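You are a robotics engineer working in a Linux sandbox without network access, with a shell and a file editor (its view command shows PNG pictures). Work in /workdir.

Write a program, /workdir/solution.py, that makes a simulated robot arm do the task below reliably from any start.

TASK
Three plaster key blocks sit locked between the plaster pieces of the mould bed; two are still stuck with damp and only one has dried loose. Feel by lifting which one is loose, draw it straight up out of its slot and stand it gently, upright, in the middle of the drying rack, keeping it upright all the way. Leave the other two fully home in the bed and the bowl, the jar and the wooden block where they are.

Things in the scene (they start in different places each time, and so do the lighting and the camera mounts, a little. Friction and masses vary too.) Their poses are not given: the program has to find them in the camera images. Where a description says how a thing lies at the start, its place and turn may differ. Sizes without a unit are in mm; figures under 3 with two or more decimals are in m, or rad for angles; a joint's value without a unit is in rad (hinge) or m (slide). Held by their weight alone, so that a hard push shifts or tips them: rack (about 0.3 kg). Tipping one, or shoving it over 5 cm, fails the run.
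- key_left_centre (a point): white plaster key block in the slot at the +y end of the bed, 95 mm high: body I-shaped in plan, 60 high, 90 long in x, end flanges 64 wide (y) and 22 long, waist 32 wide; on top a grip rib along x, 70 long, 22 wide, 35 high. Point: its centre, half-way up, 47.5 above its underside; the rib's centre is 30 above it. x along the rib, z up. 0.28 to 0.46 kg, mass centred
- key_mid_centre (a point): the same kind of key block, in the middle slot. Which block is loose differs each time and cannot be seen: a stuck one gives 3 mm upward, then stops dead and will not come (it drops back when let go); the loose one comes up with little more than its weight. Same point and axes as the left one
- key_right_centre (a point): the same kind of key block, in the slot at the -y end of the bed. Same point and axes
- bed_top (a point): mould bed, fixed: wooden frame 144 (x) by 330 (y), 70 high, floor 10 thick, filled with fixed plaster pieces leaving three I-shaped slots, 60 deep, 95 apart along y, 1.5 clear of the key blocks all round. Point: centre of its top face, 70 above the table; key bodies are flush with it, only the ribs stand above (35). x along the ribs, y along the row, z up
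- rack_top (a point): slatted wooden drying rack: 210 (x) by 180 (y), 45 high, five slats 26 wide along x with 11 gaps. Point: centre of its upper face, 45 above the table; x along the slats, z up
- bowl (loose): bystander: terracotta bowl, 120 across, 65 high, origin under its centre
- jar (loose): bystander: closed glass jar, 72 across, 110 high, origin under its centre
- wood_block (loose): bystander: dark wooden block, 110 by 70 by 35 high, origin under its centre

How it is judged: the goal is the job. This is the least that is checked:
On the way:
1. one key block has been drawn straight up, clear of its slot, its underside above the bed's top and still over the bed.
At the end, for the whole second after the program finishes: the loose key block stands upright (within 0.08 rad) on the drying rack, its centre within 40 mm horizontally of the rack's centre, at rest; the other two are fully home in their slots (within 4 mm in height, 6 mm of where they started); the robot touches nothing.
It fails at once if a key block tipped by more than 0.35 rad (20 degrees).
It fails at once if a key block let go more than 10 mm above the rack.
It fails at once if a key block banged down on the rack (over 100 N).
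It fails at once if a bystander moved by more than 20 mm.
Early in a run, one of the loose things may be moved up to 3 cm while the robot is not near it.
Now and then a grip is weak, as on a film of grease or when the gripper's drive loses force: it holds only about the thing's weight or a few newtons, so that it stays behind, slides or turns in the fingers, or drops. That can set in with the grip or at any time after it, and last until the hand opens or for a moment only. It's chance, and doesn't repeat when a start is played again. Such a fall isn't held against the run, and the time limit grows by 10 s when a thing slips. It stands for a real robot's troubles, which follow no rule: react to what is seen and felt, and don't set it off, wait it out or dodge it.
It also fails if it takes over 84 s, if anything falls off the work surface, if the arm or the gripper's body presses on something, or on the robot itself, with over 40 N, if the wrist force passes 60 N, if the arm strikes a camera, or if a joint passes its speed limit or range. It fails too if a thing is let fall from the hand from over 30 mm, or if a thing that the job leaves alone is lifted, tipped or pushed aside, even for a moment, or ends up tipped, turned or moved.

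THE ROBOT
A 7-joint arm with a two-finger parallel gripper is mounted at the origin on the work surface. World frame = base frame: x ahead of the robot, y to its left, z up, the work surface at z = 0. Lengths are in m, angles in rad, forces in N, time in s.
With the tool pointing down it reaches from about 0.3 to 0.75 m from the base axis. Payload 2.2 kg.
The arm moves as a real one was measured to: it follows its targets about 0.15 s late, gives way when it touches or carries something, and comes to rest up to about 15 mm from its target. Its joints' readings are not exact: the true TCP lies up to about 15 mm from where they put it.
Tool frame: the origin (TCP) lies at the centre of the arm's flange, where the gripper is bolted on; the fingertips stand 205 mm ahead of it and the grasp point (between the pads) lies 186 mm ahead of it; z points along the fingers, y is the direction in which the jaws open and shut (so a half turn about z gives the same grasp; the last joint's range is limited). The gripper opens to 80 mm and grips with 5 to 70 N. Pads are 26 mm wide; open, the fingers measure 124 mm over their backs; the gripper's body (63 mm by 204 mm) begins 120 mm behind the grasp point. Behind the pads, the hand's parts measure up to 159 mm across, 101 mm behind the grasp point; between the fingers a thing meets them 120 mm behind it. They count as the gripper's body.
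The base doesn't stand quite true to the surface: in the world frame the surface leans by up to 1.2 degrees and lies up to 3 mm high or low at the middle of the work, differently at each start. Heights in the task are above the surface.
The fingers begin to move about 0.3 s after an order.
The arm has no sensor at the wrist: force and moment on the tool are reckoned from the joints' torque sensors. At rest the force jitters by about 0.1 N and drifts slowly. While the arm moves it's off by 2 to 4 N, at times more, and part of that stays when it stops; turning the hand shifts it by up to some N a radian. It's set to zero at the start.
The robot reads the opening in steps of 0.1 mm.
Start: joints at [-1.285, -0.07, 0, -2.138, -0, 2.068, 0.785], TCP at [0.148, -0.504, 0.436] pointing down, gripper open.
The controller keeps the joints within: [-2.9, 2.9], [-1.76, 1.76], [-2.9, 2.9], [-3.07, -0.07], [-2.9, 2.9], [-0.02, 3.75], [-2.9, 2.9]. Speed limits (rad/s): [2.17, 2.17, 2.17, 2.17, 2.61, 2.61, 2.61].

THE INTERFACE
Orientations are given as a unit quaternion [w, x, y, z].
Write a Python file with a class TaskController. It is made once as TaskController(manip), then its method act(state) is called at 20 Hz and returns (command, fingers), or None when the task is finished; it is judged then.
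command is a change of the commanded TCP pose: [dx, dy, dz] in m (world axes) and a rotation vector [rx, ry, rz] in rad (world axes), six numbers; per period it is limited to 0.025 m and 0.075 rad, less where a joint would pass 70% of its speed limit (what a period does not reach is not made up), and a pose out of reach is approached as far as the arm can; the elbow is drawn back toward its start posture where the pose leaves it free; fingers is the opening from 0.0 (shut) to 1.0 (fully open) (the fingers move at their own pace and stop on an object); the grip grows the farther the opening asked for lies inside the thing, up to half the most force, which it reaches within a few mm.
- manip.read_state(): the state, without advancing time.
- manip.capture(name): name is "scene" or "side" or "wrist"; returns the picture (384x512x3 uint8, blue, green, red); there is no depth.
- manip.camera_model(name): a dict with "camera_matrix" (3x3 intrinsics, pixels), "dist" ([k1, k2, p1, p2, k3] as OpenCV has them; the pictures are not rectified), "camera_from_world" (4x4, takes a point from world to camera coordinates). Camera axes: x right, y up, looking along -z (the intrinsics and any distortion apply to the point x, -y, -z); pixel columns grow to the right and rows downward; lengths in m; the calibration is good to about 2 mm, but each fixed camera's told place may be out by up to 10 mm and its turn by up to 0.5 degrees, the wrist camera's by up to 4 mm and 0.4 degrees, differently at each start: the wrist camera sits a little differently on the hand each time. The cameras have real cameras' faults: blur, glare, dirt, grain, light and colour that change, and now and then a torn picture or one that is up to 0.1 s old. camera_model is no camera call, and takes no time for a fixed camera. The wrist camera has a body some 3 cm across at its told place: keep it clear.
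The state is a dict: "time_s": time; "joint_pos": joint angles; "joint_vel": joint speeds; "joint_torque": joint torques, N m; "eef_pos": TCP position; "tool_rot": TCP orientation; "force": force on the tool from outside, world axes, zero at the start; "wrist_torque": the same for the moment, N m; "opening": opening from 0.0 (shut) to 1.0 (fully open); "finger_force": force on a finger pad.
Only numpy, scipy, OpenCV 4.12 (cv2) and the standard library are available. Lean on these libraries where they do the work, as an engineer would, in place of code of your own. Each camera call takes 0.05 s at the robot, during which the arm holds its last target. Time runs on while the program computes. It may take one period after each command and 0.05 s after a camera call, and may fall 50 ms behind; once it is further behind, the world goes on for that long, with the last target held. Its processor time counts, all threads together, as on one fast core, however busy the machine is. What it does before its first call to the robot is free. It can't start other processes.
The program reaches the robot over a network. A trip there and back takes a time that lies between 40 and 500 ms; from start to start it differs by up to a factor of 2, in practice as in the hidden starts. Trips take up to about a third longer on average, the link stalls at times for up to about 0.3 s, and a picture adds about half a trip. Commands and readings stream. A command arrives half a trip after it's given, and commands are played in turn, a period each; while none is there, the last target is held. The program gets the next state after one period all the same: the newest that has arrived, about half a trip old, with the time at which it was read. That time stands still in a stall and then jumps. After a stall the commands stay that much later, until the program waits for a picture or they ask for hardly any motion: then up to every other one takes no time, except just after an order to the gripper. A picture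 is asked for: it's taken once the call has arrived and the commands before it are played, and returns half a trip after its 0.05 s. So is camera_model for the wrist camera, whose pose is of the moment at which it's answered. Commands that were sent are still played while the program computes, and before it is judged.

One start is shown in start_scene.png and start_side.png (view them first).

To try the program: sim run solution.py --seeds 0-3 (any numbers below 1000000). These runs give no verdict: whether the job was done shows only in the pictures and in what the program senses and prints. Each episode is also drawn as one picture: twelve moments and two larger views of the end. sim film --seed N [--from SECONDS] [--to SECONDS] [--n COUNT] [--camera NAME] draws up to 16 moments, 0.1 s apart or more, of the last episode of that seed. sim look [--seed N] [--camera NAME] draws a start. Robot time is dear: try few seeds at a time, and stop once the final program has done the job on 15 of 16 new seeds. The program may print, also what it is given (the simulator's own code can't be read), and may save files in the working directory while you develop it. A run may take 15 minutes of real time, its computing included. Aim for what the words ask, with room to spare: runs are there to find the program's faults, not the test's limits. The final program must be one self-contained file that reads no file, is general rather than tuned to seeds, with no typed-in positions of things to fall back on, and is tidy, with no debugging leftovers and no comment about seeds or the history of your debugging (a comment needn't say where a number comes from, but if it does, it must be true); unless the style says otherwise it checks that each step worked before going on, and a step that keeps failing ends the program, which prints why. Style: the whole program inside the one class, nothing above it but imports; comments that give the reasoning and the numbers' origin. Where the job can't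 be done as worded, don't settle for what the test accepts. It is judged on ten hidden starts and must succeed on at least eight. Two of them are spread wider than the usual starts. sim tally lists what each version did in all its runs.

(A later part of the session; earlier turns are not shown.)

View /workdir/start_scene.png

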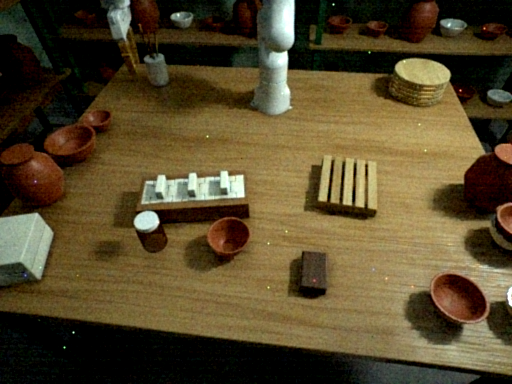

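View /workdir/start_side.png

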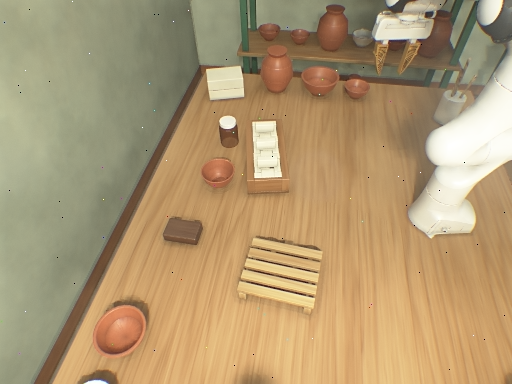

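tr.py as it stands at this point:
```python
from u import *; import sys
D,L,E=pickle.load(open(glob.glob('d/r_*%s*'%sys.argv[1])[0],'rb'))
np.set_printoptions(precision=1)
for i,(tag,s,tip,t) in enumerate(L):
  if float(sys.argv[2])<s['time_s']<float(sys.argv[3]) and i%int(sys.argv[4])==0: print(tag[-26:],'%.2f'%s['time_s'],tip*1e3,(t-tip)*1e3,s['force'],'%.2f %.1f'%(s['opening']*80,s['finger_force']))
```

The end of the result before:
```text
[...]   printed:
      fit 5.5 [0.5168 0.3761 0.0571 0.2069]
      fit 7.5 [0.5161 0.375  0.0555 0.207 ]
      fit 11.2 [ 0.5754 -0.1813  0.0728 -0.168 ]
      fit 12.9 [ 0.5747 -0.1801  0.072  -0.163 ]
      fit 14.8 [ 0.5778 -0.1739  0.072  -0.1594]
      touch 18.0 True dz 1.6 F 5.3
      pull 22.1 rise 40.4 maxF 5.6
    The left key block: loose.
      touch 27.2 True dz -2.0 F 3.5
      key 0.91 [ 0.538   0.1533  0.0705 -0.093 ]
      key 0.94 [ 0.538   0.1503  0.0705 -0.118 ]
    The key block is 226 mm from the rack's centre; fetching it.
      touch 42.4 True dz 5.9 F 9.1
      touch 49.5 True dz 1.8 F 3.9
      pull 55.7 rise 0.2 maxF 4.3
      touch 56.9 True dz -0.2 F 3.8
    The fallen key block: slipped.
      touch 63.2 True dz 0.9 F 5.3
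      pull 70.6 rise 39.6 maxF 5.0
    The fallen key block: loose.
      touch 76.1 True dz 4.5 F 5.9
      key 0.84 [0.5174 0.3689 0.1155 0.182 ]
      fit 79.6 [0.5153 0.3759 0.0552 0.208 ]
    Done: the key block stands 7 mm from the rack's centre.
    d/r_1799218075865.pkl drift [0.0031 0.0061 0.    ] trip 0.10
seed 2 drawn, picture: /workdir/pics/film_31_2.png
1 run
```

```bash
cd /workdir; python3 tr.py 075865 50.5 57 3
```

View /workdir/pics/film_31_2.png

```text
_fingers/wait_until_steady 50.62 [596.3 -69.5  78. ] [ 0.3 -1.4  3.7] [-0.3  2.2 -0.4] 63.99 0.0
_fingers/wait_until_steady 50.77 [596.3 -69.5  78. ] [ 0.3 -1.4  3.7] [-0.3  2.1 -0.6] 63.99 0.0
_fingers/wait_until_steady 50.92 [596.3 -69.5  78. ] [ 0.3 -1.4  3.7] [-0.3  2.3 -0.5] 53.26 0.0
_fingers/wait_until_steady 51.07 [596.3 -69.5  78. ] [ 0.3 -1.4  3.7] [-0.3  2.3 -0.5] 38.49 0.0
_fingers/wait_until_steady 51.23 [596.2 -69.8  78.1] [ 0.4 -1.1  3.7] [-0.5  2.5 -0.8] 30.16 35.0
_fingers/wait_until_steady 51.37 [596.2 -69.8  78. ] [ 0.4 -1.1  3.7] [-0.6  2.5 -0.8] 30.16 35.0
_fingers/wait_until_steady 51.52 [596.2 -69.8  78. ] [ 0.4 -1.1  3.7] [-0.6  2.6 -0.8] 30.16 35.0
_fingers/wait_until_steady 51.67 [596.2 -69.8  78.1] [ 0.4 -1.1  3.7] [-0.5  2.5 -0.6] 30.16 35.0
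_fingers/wait_until_steady 51.82 [596.2 -69.8  78. ] [ 0.4 -1.1  3.7] [-0.5  2.4 -0.8] 30.16 35.0
_fingers/wait_until_steady 51.97 [596.2 -69.8  78. ] [ 0.4 -1.1  3.7] [-0.3  2.8 -0.5] 40.89 0.0
_fingers/wait_until_steady 52.12 [596.2 -69.8  78. ] [ 0.4 -1.1  3.7] [-0.1  2.8 -0.3] 55.66 0.0
_fingers/wait_until_steady 52.27 [596.2 -69.8  78. ] [ 0.4 -1.1  3.7] [ 0.   2.8 -0.5] 63.61 0.0
_fingers/wait_until_steady 52.42 [596.2 -69.8  78.1] [ 0.4 -1.1  3.7] [-0.2  2.8 -0.4] 63.99 0.0
/try_key/go_to_height/move 52.57 [596.2 -69.8  78. ] [ 0.3 -1.1  4.1] [-0.   2.6 -0.5] 63.99 0.0
/try_key/go_to_height/move 52.71 [596.2 -69.8  78.1] [ 0.1 -1.6 19.1] [-0.1  2.7 -0.5] 63.99 0.0
/try_key/go_to_height/move 52.87 [596.3 -69.8  78.1] [-0.4 -2.5 48.3] [-0.3  2.7 -0.7] 63.99 0.0
/try_key/go_to_height/move 53.01 [599.4 -70.1  83.1] [-3.8 -2.7 58.3] [ 0.   1.9 -1.9] 63.99 0.0
y/settle/wait_until_steady 53.17 [605.2 -70.9 110.6] [-9.7 -1.9 31.1] [ 0.3  0.8 -1.9] 63.99 0.3
y/settle/wait_until_steady 53.33 [604.  -71.2 139.1] [-8.4 -1.7  2.7] [-1.1  3.   2.3] 63.99 0.0
y/settle/wait_until_steady 53.48 [601.1 -70.8 144.6] [-5.5 -2.1 -2.8] [ 0.3  2.  -1.5] 63.99 0.0
y/settle/wait_until_steady 53.62 [598.5 -70.5 142.1] [-2.9 -2.4 -0.3] [-0.5  2.8 -1.6] 63.99 0.0
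y/settle/wait_until_steady 53.77 [598.3 -70.5 141.9] [-2.7 -2.4 -0.1] [-0.4  2.8 -1. ] 63.99 0.0
_fingers/wait_until_steady 53.92 [598.3 -70.5 141.9] [-2.7 -2.4 -0.1] [-0.4  2.8 -1. ] 63.99 0.0
_fingers/wait_until_steady 54.08 [598.3 -70.5 141.9] [-2.7 -2.4 -0.1] [-0.5  2.9 -0.9] 63.99 0.0
_fingers/wait_until_steady 54.23 [598.3 -70.5 141.9] [-2.7 -2.4 -0.1] [-0.4  2.8 -0.9] 63.99 0.0
_fingers/wait_until_steady 54.37 [598.3 -70.5 141.9] [-2.7 -2.4 -0.1] [-0.4  2.7 -0.9] 57.80 0.0
_fingers/wait_until_steady 54.52 [598.3 -70.5 141.9] [-2.7 -2.4 -0.1] [-0.3  2.7 -0.9] 43.42 0.0
_fingers/wait_until_steady 54.66 [598.3 -70.5 141.9] [-2.7 -2.4 -0.1] [-0.5  2.9 -1. ] 29.41 0.0
_fingers/wait_until_steady 54.81 [598.3 -70.7 141.9] [-2.7 -2.2 -0.1] [-0.2  2.8 -1.3] 19.94 35.0
draw/try_key/move 54.98 [598.2 -70.7 141.9] [-2.7 -2.4 -0.1] [-0.2  2.7 -1.5] 19.94 35.0
draw/try_key/pull/pull 55.12 [598.3 -70.7 141.9] [-2.8 -2.8  1.9] [-0.7  2.9 -1.1] 20.32 23.2
draw/try_key/pull/pull 55.27 [598.3 -70.7 141.9] [-2.8 -2.9  4.9] [-0.6  3.  -1.1] 20.45 23.0
draw/try_key/pull/pull 55.42 [598.2 -70.7 141.9] [-2.9 -3.   7.9] [-0.6  2.9 -1. ] 20.45 23.0
draw/try_key/pull/pull 55.56 [598.3 -70.7 142. ] [-3.  -3.1 10.8] [-1.2  3.  -2.1] 20.45 23.0
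put_back/go_to_height/move 55.72 [598.4 -70.8 142.2] [-3.  -2.9  7.9] [-1.   2.9 -4.4] 19.69 35.0
put_back/go_to_height/move 55.87 [598.8 -71.1 143.3] [-3.3 -2.4 -1.2] [-0.5  2.6 -3.8] 19.69 35.0
k/settle/wait_until_steady 56.02 [599.2 -71.2 144.4] [-3.7 -2.3 -2.3] [-0.7  2.4 -3.8] 19.69 35.0
k/settle/wait_until_steady 56.17 [596.8 -70.9 141.8] [-1.3 -2.5  0.3] [-1.1  2.5  0.1] 19.69 35.0
back/touch_down/touch_down 56.33 [596.8 -70.9 141.8] [-1.3 -2.5 -0.7] [-0.9  2.7  2. ] 19.69 35.0
back/touch_down/touch_down 56.47 [596.8 -70.9 141.8] [-1.2 -2.4 -3.7] [-0.9  2.7  1.9] 19.69 35.0
back/touch_down/touch_down 56.62 [596.8 -70.9 141.8] [-1.2 -2.3 -6.7] [-0.7  2.7  2.2] 19.69 35.0
back/touch_down/touch_down 56.77 [596.7 -70.9 141.7] [-1.1 -2.2 -9.6] [-0.5  2.4  2.7] 19.69 35.0
put_back/go_to_height/move 56.92 [596.7 -70.9 141.7] [-1.1 -2.3 -7.2] [-0.4  2.6  4.6] 19.69 35.0
```

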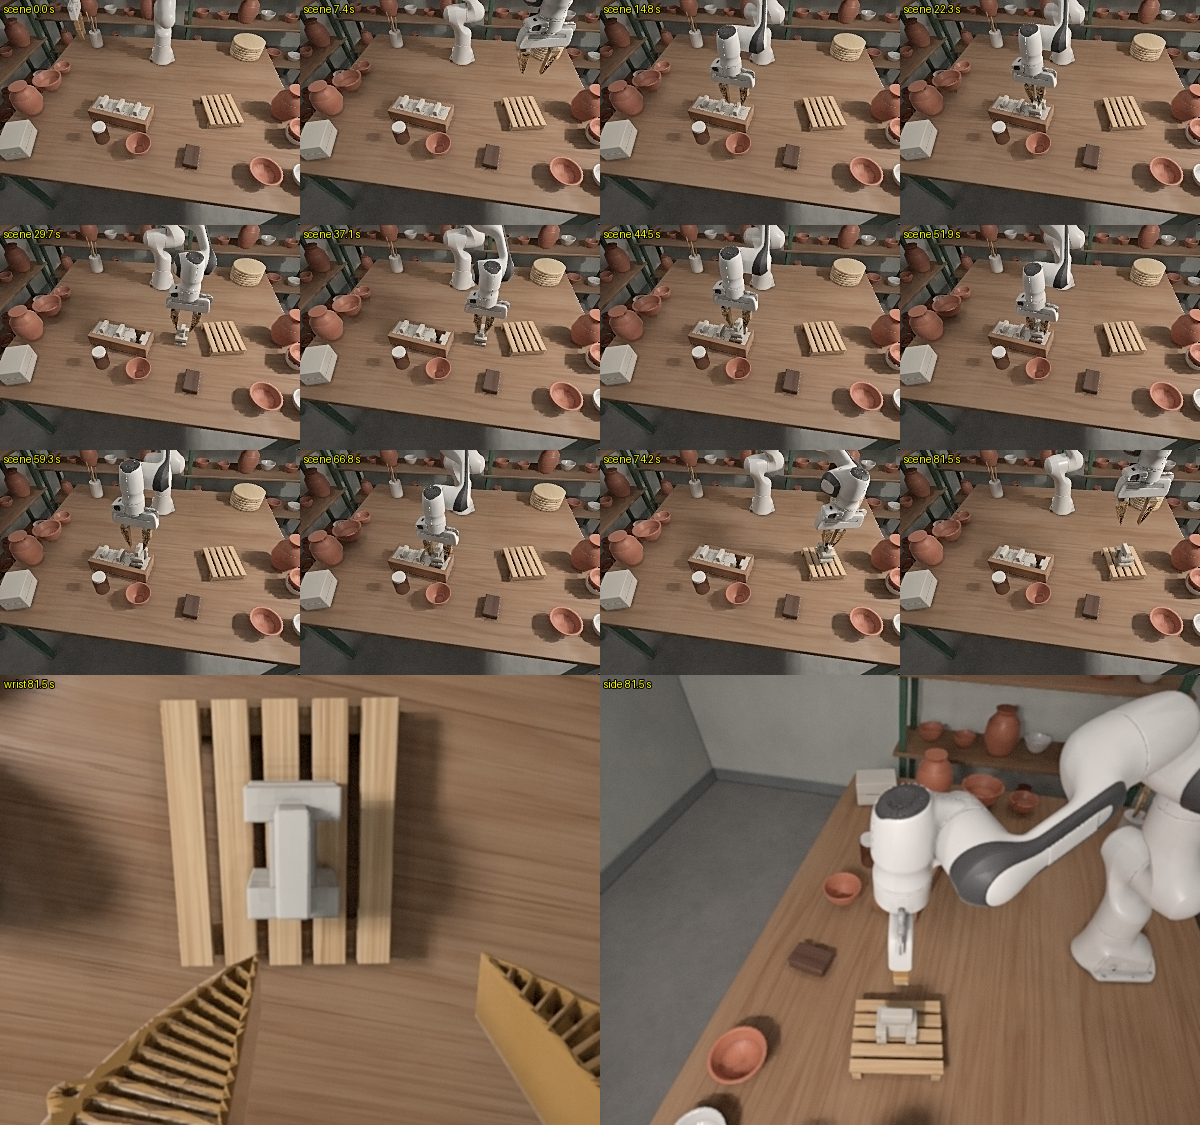

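```bash
cd /workdir; sed -n 1,500p solution.py; awk 'length>120' solution.py
```

```text
import cv2
import numpy as np
from scipy.ndimage import gaussian_filter1d, map_coordinates
from scipy.optimize import least_squares
from scipy.spatial.transform import Rotation


class TaskController:
    """Finds the loose key block by lifting, and stands it on the drying rack.

    The fixed cameras find the bed and the rack roughly. The wrist camera then
    measures them from the hand, which cancels most of the joints' reading
    error. Heights are found by touch.

    Each step is a generator that yields one command per period. A "tip" is the
    point between the fingertips. A "pose" is x, y, z and yaw of the centre of
    a thing's top face. Units are m, rad, N and s.
    """

    # From the task's description.
    PERIOD = 0.05
    TIME_LIMIT = 84.0
    FIXED_CAMERAS = ("scene", "side")
    FLANGE_TO_TIP = np.array([0.0, 0.0, 0.205])
    STROKE = 0.080
    PAD_WIDTH = 0.026
    BED_TOP, BED_HALF = 0.070, (0.072, 0.165)
    SLOT_PITCH = 0.095
    BODY_HEIGHT, KEY_HALF, WAIST_HALF = 0.060, (0.045, 0.032), (0.023, 0.016)
    RIB_HEIGHT, RIB_WIDTH = 0.035, 0.022
    RACK_TOP, RACK_HALF = 0.045, (0.105, 0.087)  # over five slats and four gaps
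    SLAT_PITCH, SLAT_WIDTH = 0.037, 0.026

    # Half size of the white plaster inside the bed's frame, measured in pictures.
    FIELD_HALF = (0.0465, 0.153)
    # From this tip offset the bed or the rack fits the wrist picture above the fingers.
    VIEW_OFFSET = np.array([-0.014, -0.024, 0.240])
    # Tip height in transit: the key's underside, 62 mm lower, clears the jar
    # (110 mm) and the ribs (105 mm) even after sliding 25 mm in the fingers.
    CARRY_HEIGHT = 0.200
    # 64 mm of opening leaves 21 mm beside the rib and 30 mm to the next one.
    READY = 0.8
    # The loose key takes up to 4.5 N of weight and about as much friction.
    # Should it bind in its slot, a second round pulls harder.
    PULL_LIMITS = (13.0, 22.0)
    # A sound grip was measured at 35 N a pad.
    FIRM_GRIP = 20.0
    # Joint friction was measured to hold the arm until its target is 6 mm away.
    STICTION = 0.006
    # In the fixed cameras the bed and the rack were seen to score 0.75 and more.
    GOOD_MATCH = 0.55
    # From above, upright keys scored 0.75 and more, and one on its side 0.63.
    UPRIGHT_MATCH = 0.68

    class Failure(Exception):
        """A step did not work and trying again did not help."""

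    def __init__(self, manip):
        cv2.setNumThreads(1)  # all threads' time is charged, so more gain nothing
        self.manip = manip
        self.state = None
        self.tip_target = self.turn_target = None
        self.fingers = 1.0
        self.force_zero = 0.0
        self.trip = 0.0  # network round trip, measured on the first pictures
        self.bed = self.rack = None
        self.rack_sightings = {}  # the rack's place in each fixed camera
        # Where the hand meets a thing, less where it saw it from the viewing height.
        self.drift = np.zeros(3)
        self.up = np.array([0.0, 0.0, 1.0])  # the true vertical, as the joints read it
        self.dropped = False  # whether the key has fallen from above its slot
        self.steps = self.job()

    def act(self, state):
        self.state = state
        try:
            return next(self.steps, None)
        except self.Failure as reason:
            print(f"Stopped, job not done: {reason}")
            return None

    # ------------------------------------------------------------------ the job

    def job(self):
        self.tip_target, self.turn_target = self.tip(), self.turn()
        bed, rack = yield from self.find_bed_and_rack()
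        self.rack = yield from self.survey(rack, self.measure_rack, "rack")
        self.rack_sightings = self.sight_rack()
        self.bed = yield from self.survey(bed, self.measure_bed, "bed")
        yield from self.look_closely()
        yield from self.draw_loose_key()

        for _ in range(4):
            left_at = yield from self.stand_on_rack()
            if self.is_over(left_at, self.bed, self.BED_HALF):
                # White on white, it is better felt for than looked for.
                self.dropped = True
                if not (yield from self.draw(np.r_[left_at[:2], self.bed[2]], "fallen", self.PULL_LIMITS[-1])):
                    raise self.Failure("the fallen key block would not come up from the bed")
                continue
            key, miss = yield from self.find_key(left_at)
            # Half the 40 mm allowed counts as the middle, unless the 20 s that
            # a second placing takes are no longer there.
            late = self.state["time_s"] > self.TIME_LIMIT - 20
            if miss < (0.035 if late else 0.020):
                print(f"Done: the key block stands {1000 * miss:.0f} mm from the rack's centre.")
                return
            print(f"The key block is {1000 * miss:.0f} mm from the rack's centre; fetching it.")
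            yield from self.pick_up(key)
        raise self.Failure("the key block would not stay in the middle of the rack")

    def draw_loose_key(self):
        """Tries the keys in turn; ends with the loose one at carrying height."""
        for pull_limit in self.PULL_LIMITS:
            for slot, name in ((1, "left"), (0, "middle"), (-1, "right")):
                self.follow_rack()
                if (yield from self.draw(self.slot_top(slot), name, pull_limit)):
                    return
        raise self.Failure("none of the key blocks would come up")

    def draw(self, place, name, pull_limit):
        """Whether the key at this place of the bed came up. A slip says nothing, so it tries again."""
        for _ in range(4):
            outcome = yield from self.try_key(place, pull_limit)
            print(f"The {name} key block: {outcome}.")
            if outcome != "slipped":
                return outcome == "loose"
        raise self.Failure(f"the {name} key block keeps slipping from the fingers")

    def try_key(self, place, pull_limit):
        """Grips and lifts a key: "loose" (still held), "stuck" or "slipped"."""
        turn = self.square_to(self.bed)
        # A dropped key may stand on top of the bed, so then the creeping starts above it.
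        standoff = 0.012 + (self.BODY_HEIGHT + self.RIB_HEIGHT if self.dropped else 0)
        yield from self.approach(place, turn, max(standoff, self.RIB_HEIGHT + 0.015), standoff)
        # Touching the bed first puts nearly the whole rib between the pads.
        if not (yield from self.touch_down(place[2], 3.5)):
            raise self.Failure("the fingers did not find the bed's top")
        touched = self.tip()
        yield from self.go_to_height(touched[2] + self.STICTION + 0.002)
        yield from self.settle()
        yield from self.set_fingers(0.0)
        if self.width() > self.RIB_WIDTH + 0.004:
            # That is the waist: the key stands on top of the bed.
            yield from self.set_fingers(self.READY)
            yield from self.go_to_height(self.tip_target[2] + self.BODY_HEIGHT)
            yield from self.settle()
            yield from self.set_fingers(0.0)

        outcome = "slipped"
        if self.holds_firmly():
            # Closing pulls the soft arm onto the rib. The target follows, or the
            # arm would press the key against the slot's wall.
            gripped = self.tip()
            jaw_axis = turn.apply([0, 1, 0]) * [1, 1, 0]
            yield from self.move(self.tip_target + jaw_axis * (jaw_axis @ (gripped - touched)))
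            outcome = yield from self.pull(pull_limit)
            if outcome == "loose":
                yield from self.go_to_height(self.carry_height())
                if self.holds():
                    return outcome
                outcome, self.dropped = "slipped", True
            else:
                yield from self.put_back(gripped[2], outcome == "slipped")
        yield from self.set_fingers(self.READY)
        yield from self.go_to_height(max(self.tip_target[2], touched[2] + self.RIB_HEIGHT + 0.020))
        return outcome

    def pull(self, pull_limit):
        """Lifts until the key resists or the hand has risen by more than the rib is high.

        Only then is it sure that the key came too: fingers that slide on the
        rib would have shut above it.
        """
        start = best = self.tip()[2]
        progress_time = self.state["time_s"]
        # The arm was measured as a spring of about 1 N/mm, so bounding the
        # target's lead bounds the pull even when readings come late.
        max_lead = 0.001 * pull_limit + 0.019
        # The pads give more as the rib slides out: 0.5 mm was measured for 10 mm of slide.
        least_width = self.width() - 0.00055
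        while self.holds_firmly() and self.width() > least_width:
            height, now = self.tip()[2], self.state["time_s"]
            moved = height - start > 0.006  # twice a stuck key's play
            if height - start > self.RIB_HEIGHT + 0.003:
                return "loose"
            if height > best + 0.002:
                best, progress_time = height, now
            if -self.push() > pull_limit or now - progress_time > 2.5:
                return "slipped" if moved else "stuck"
            rise = (0.060 if moved else 0.020) * self.PERIOD
            rise = np.clip(height + max_lead - self.tip_target[2], 0, rise)
            yield self.command(self.tip_target + rise * self.up)
        return "slipped"

    def put_back(self, height, slipped):
        """Lowers a tried key home. After a slip that is no longer at the height it was gripped at."""
        if slipped:
            yield from self.go_to_height(self.tip()[2])
            yield from self.settle()
            if self.holds() and not (yield from self.touch_down(height, 3.5)):
                raise self.Failure("the key block would not go back into its slot")
            height = self.tip()[2]
        yield from self.go_to_height(height)

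    def stand_on_rack(self):
        """Carries the key over and sets it down. Returns where it left the hand."""
        goal = self.rack[:3] + self.drift + (self.BODY_HEIGHT + 0.002) * self.up
        turn = self.square_to(self.rack)

        def carry():
            yield from self.move(goal + (self.tip_target[2] - goal[2]) * self.up, turn)
            standoff = self.RIB_HEIGHT + 0.005  # more than the key can have slid down
            yield from self.approach(goal, turn, standoff, standoff)
            # At 5 N the rack has taken the weight of the heaviest key.
            if not (yield from self.touch_down(goal[2], 5.0)):
                raise self.Failure("the key block did not meet the rack, so it was not let go")

        for command in carry():
            if not self.holds():
                print("The key block slipped out of the fingers.")
                yield command
                break
            yield command
        left_at = self.tip()
        # Take the push off first, or the hand would dive as it lets go.
        yield from self.go_to_height(left_at[2] + 0.002)
        yield from self.set_fingers(self.READY)
        yield from self.go_to_height(self.carry_height())
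        return left_at

    def pick_up(self, key):
        """Takes a free-standing key by its rib and lifts it to carrying height."""
        goal = key[:3] + self.drift + 0.005 * self.up
        for _ in range(3):
            self.fingers = self.READY
            yield from self.approach(goal, self.square_to(key), self.RIB_HEIGHT + 0.030, 0.0)
            yield from self.settle()
            yield from self.set_fingers(0.0)
            if self.holds_firmly():
                yield from self.go_to_height(self.carry_height())
                return
            if self.width() > self.RIB_WIDTH + 0.004:  # too low, on the waist
                goal += 0.008 * self.up
            yield from self.set_fingers(self.READY)
        raise self.Failure("the key block could not be gripped again")

    def slot_top(self, slot):
        return self.to_world(self.bed, np.array([0, slot * self.SLOT_PITCH, 0])) + self.drift

    def carry_height(self):
        """The target's height in transit; the loaded arm hangs a little below it."""
        return self.bed[2] - self.BED_TOP + self.CARRY_HEIGHT + self.STICTION

    @staticmethod
    def to_world(pose, points):
        return points @ Rotation.from_euler("z", pose[3]).as_matrix().T + pose[:3]

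    @staticmethod
    def is_over(point, pose, half):
        offset = Rotation.from_euler("z", -pose[3]).apply(point[:3] - pose[:3])
        return np.all(np.abs(offset[:2]) < half)

    @staticmethod
    def square_to(pose):
        """The hand pointing down, with its jaws across the thing's x."""
        return Rotation.from_euler("z", pose[3]) * Rotation.from_euler("x", np.pi)

    # ------------------------------------------------------------ arm and gripper

    def turn(self):
        return Rotation.from_quat(np.roll(self.state["tool_rot"], -1))

    def tip(self):
        return self.state["eef_pos"] + self.turn().apply(self.FLANGE_TO_TIP)

    def width(self):
        return self.state["opening"] * self.STROKE

    def push(self):
        """The upward force on the hand since it last hung free."""
        return self.state["force"][2] - self.force_zero

    def holds(self):
        """Whether a rib is between the fingers; squeezed, it reads 2 mm narrow."""
        return -0.007 < self.width() - self.RIB_WIDTH <= 0.004

    def holds_firmly(self):
        return self.holds() and self.state["finger_force"] > self.FIRM_GRIP

    def command(self, tip=None, turn=None):
        """One period's command: moves the target to this tip and turn, or holds it."""
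        tip = self.tip_target if tip is None else tip
        turn = self.turn_target if turn is None else turn
        swing = turn.apply(self.FLANGE_TO_TIP) - self.turn_target.apply(self.FLANGE_TO_TIP)
        change = np.r_[tip - self.tip_target - swing, (turn * self.turn_target.inv()).as_rotvec()]
        self.tip_target, self.turn_target = tip, turn
        return change, self.fingers

    def move(self, tip, turn=None):
        """A straight minimum-jerk move of the target."""
        start, start_turn = self.tip_target, self.turn_target
        swing = np.zeros(3) if turn is None else (turn * start_turn.inv()).as_rotvec()
        distance = np.linalg.norm(tip - start)
        # Peaks of 0.43 m/s, 1.2 m/s^2 and 1.2 rad/s: within what a period may ask.
        duration = max(distance / 0.23, np.sqrt(4.8 * distance), np.linalg.norm(swing) / 0.65, 0.1)
        for u in np.linspace(0, 1, int(np.ceil(duration / self.PERIOD)) + 1)[1:]:
            share = u ** 3 * (10 - 15 * u + 6 * u * u)
            yield self.command(start + share * (tip - start), Rotation.from_rotvec(share * swing) * start_turn)

    def go_to_height(self, height):
        yield from self.move(self.tip_target + (height - self.tip_target[2]) * self.up)

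    def wait_until_steady(self, reading, tolerance, delay):
        """Holds still for a trip and a delay, and on until a reading rests for 0.15 s.

        It goes by the readings' own clock, so a stalled link is not taken for rest.
        """
        start = since = self.state["time_s"]
        value = reading()
        while self.state["time_s"] - start < 3.0:
            yield self.command()
            now = self.state["time_s"]
            if np.linalg.norm(reading() - value) > tolerance:
                value, since = reading(), now
            elif now - start > self.trip + delay and now - since > 0.15:
                return

    def settle(self):
        yield from self.wait_until_steady(self.tip, 0.0007, 0.25)

    def set_fingers(self, opening):
        """Opens or shuts the hand and waits until it is there or squeezes something."""
        self.fingers = opening
        for _ in range(3):
            yield from self.wait_until_steady(self.width, 0.0003, 0.5)
            if abs(self.state["opening"] - opening) < 0.05 or (opening == 0 and self.state["opening"] < 0.6):
                return
        if opening > 0:
            raise self.Failure("the hand would not open")

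    def approach(self, goal, turn, hover, standoff):
        """Moves to hover above a goal, then down to standoff above it.

        Friction stops the hand some 5 mm and 0.02 rad off; the way down makes that up.
        The force is zeroed at the stop, since it is off by newtons in motion.
        """
        yield from self.move(goal + hover * self.up, turn)
        yield from self.settle()
        self.force_zero = self.state["force"][2]
        shortfall = (self.tip_target - self.tip()) * [1, 1, 0]
        yield from self.move(goal + shortfall + standoff * self.up, turn * self.turn().inv() * turn)

    def touch_down(self, expected, force):
        """Creeps down until something carries the hand; False if nothing does.

        The force reading alone is off by newtons in motion, so the hand must
        also have stopped, with its target well below it.
        """
        lowest, since = self.tip()[2], self.state["time_s"]
        while self.tip_target[2] > expected - 0.045:
            height, now = self.tip()[2], self.state["time_s"]
            if abs(height - lowest) > 0.001:
                lowest, since = height, now
            stopped = now - since > 0.12 and height - self.tip_target[2] > self.STICTION + 0.004
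            if self.push() > (force if stopped else force + 10):
                if height > expected + 0.005:  # early, so see that it lasts at rest
                    yield from self.settle()
                if self.push() > force:
                    return True
            speed = 0.040 if self.tip_target[2] > expected + 0.008 else 0.020
            yield self.command(self.tip_target - speed * self.PERIOD * self.up)
        return False

    # -------------------------------------------------------------------- looking

    def picture(self, name):
        return self.manip.capture(name), self.manip.camera_model(name)

    def find_bed_and_rack(self):
        """Rough poses from the fixed cameras, searching all that lies in reach ahead."""
        area = (0.5, 0.0), (0.30, 0.60), np.arange(-1.5, 1.65, 0.1)
        for _ in range(4):
            asked = self.manip.read_state()["time_s"]
            pictures = [self.picture(name) for name in self.FIXED_CAMERAS]
            # A picture takes a period and a trip and a half.
            each = (self.manip.read_state()["time_s"] - asked) / len(pictures)
            self.trip = np.clip((each - self.PERIOD) / 1.5, 0.04, 0.5)
            beds, racks = [], []
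            for image, camera in pictures:
                beds.append(self.search(self.whiteness(image), camera, self.bed_pattern, self.BED_TOP, *area))
                racks.append(self.search(self.lightness(image), camera, self.rack_pattern, self.RACK_TOP, *area))
            (bed_score, bed), (rack_score, rack) = (max(found, key=lambda f: f[0]) for found in (beds, racks))
            if min(bed_score, rack_score) > self.GOOD_MATCH:
                return bed, rack
            yield self.command()
        raise self.Failure("the fixed cameras do not show both the bed and the rack")

    def go_and_view(self, pose):
        """Brings the wrist camera over a pose, or aslant of it where the arm is too short."""
        self.fingers = 1.0
        heading = Rotation.from_euler("z", pose[3])
        # This high up, keep the flange within 0.64 m of the base's axis.
        radius = np.hypot(*pose[:2])
        angle = max(radius - 0.64, 0) / (self.VIEW_OFFSET[2] + self.FLANGE_TO_TIP[2])
        slant = Rotation.from_rotvec(angle * np.array([pose[1], -pose[0], 0]) / radius)
        yield from self.move(pose[:3] + (slant * heading).apply(self.VIEW_OFFSET),
                             slant * self.square_to(pose))
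        yield from self.settle()

    def survey(self, rough, measure, name):
        """A thing's pose as the wrist camera sees it from the viewing height."""
        aside = np.zeros(4)
        for attempt in range(6):
            yield from self.go_and_view(rough + aside)
            pose = measure(*self.picture("wrist"), rough)
            if pose is None:  # glare and dirt fall elsewhere from a slightly different place
                aside[:3] = 0.02 * np.array([np.cos(2 * attempt), np.sin(2 * attempt), 1])
            elif np.linalg.norm(pose[:2] - rough[:2]) > 0.025:  # an end may be out of the picture
                rough = pose
            else:
                return pose
        raise self.Failure(f"the wrist camera could not measure the {name}")

    def look_closely(self):
        """Measures the drift just above an end key, where a corner of the plaster shows."""
        self.fingers = self.READY
        yield from self.move(self.slot_top(1) + (self.RIB_HEIGHT + 0.020) * self.up, self.square_to(self.bed))
        yield from self.settle()
        image, camera = self.picture("wrist")
        pose = self.fit_edges(self.whiteness(image), camera, *self.bed_edges(), self.bed, level_known=True)
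        if pose is not None:  # otherwise the open jaws leave room enough
            self.drift[:2] = pose[:2] - self.bed[:2]
            self.up[:2] = -self.drift[:2] / (self.bed[2] + self.VIEW_OFFSET[2] - self.tip()[2])
            self.bed[3] = pose[3]

    def sight_rack(self):
        """The rack's place in each fixed camera that shows it well."""
        sightings = {}
        for name in self.FIXED_CAMERAS:
            image, camera = self.picture(name)
            score, pose = self.search_near(self.lightness(image), camera, self.rack_pattern, self.rack)
            if score > self.GOOD_MATCH:
                sightings[name] = pose[:2]
        return sightings

    def follow_rack(self):
        """Moves the rack's pose along if both fixed cameras saw it shift since its survey."""
        now = self.sight_rack()
        shifts = [now[name] - before for name, before in self.rack_sightings.items() if name in now]
        # 8 mm is more than the search scatters on its 3 mm grid.
        if (len(shifts) == 2 and np.linalg.norm(shifts, axis=1).min() > 0.008
                and np.linalg.norm(shifts[0] - shifts[1]) < 0.015):
            self.rack[:2] += np.mean(shifts, axis=0)
            self.rack_sightings = now
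            print("The rack was moved; following it.")

    def find_key(self, near):
        """Looks for the key standing upright on the rack or the table.

        Returns the pose of its body's top and its distance from the rack's centre.
        """
        guess = np.r_[near[:2] - self.drift[:2], self.rack[2:]]
        for _ in range(3):
            yield from self.go_and_view(guess)
            image, camera = self.picture("wrist")
            on_rack = self.is_over(guess, self.rack, self.RACK_HALF)
            height = self.rack[2] + self.BODY_HEIGHT - (0 if on_rack else self.RACK_TOP)
            feature = self.whiteness(image)
            self.paint_out_bed(feature, camera)
            score, key = self.search(feature, camera, self.key_pattern, height,
                                     guess, (0.08, 0.14), guess[3] + np.arange(-0.75, 0.8, 0.15))
            # Seen from aside its walls would widen its outline, so look again from above.
            if score > self.UPRIGHT_MATCH and np.linalg.norm(key[:2] - guess[:2]) < 0.020:
                # The rack in the same picture is a check that owes nothing to the aiming.
                rack = self.measure_rack(image, camera, self.rack) if on_rack else None
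                if rack is not None:
                    self.rack[:2] = rack[:2]
                return key, np.linalg.norm(key[:2] - self.rack[:2])
            guess[:2] = key[:2]
        raise self.Failure("the key block is not to be seen standing upright where it left the hand")

    def paint_out_bed(self, feature, camera):
        """Blanks the bed's plaster, whose corners would pass for a key."""
        corners = np.array([(1, 1, 0), (1, -1, 0), (-1, -1, 0), (-1, 1, 0)]) * (*self.BED_HALF, 0)
        outline = self.project(camera, self.to_world(self.bed, corners))
        cv2.fillPoly(feature, [outline.astype(np.int32)], float(np.median(feature)))

    def measure_bed(self, image, camera, rough):
        feature = self.whiteness(image)
        score, pose = self.search_near(feature, camera, self.bed_pattern, rough)
        return self.fit_edges(feature, camera, *self.bed_edges(), pose) if score > 0.5 else None

    def measure_rack(self, image, camera, rough):
        feature = self.lightness(image)
        score, pose = self.search_near(feature, camera, self.rack_pattern, rough)
        return self.fit_edges(feature, camera, *self.rack_edges(), pose) if score > 0.4 else None

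    # --------------------------------------------------------- what things look like
    # A pattern says which points (x, y) of a top face's plane are light and
```

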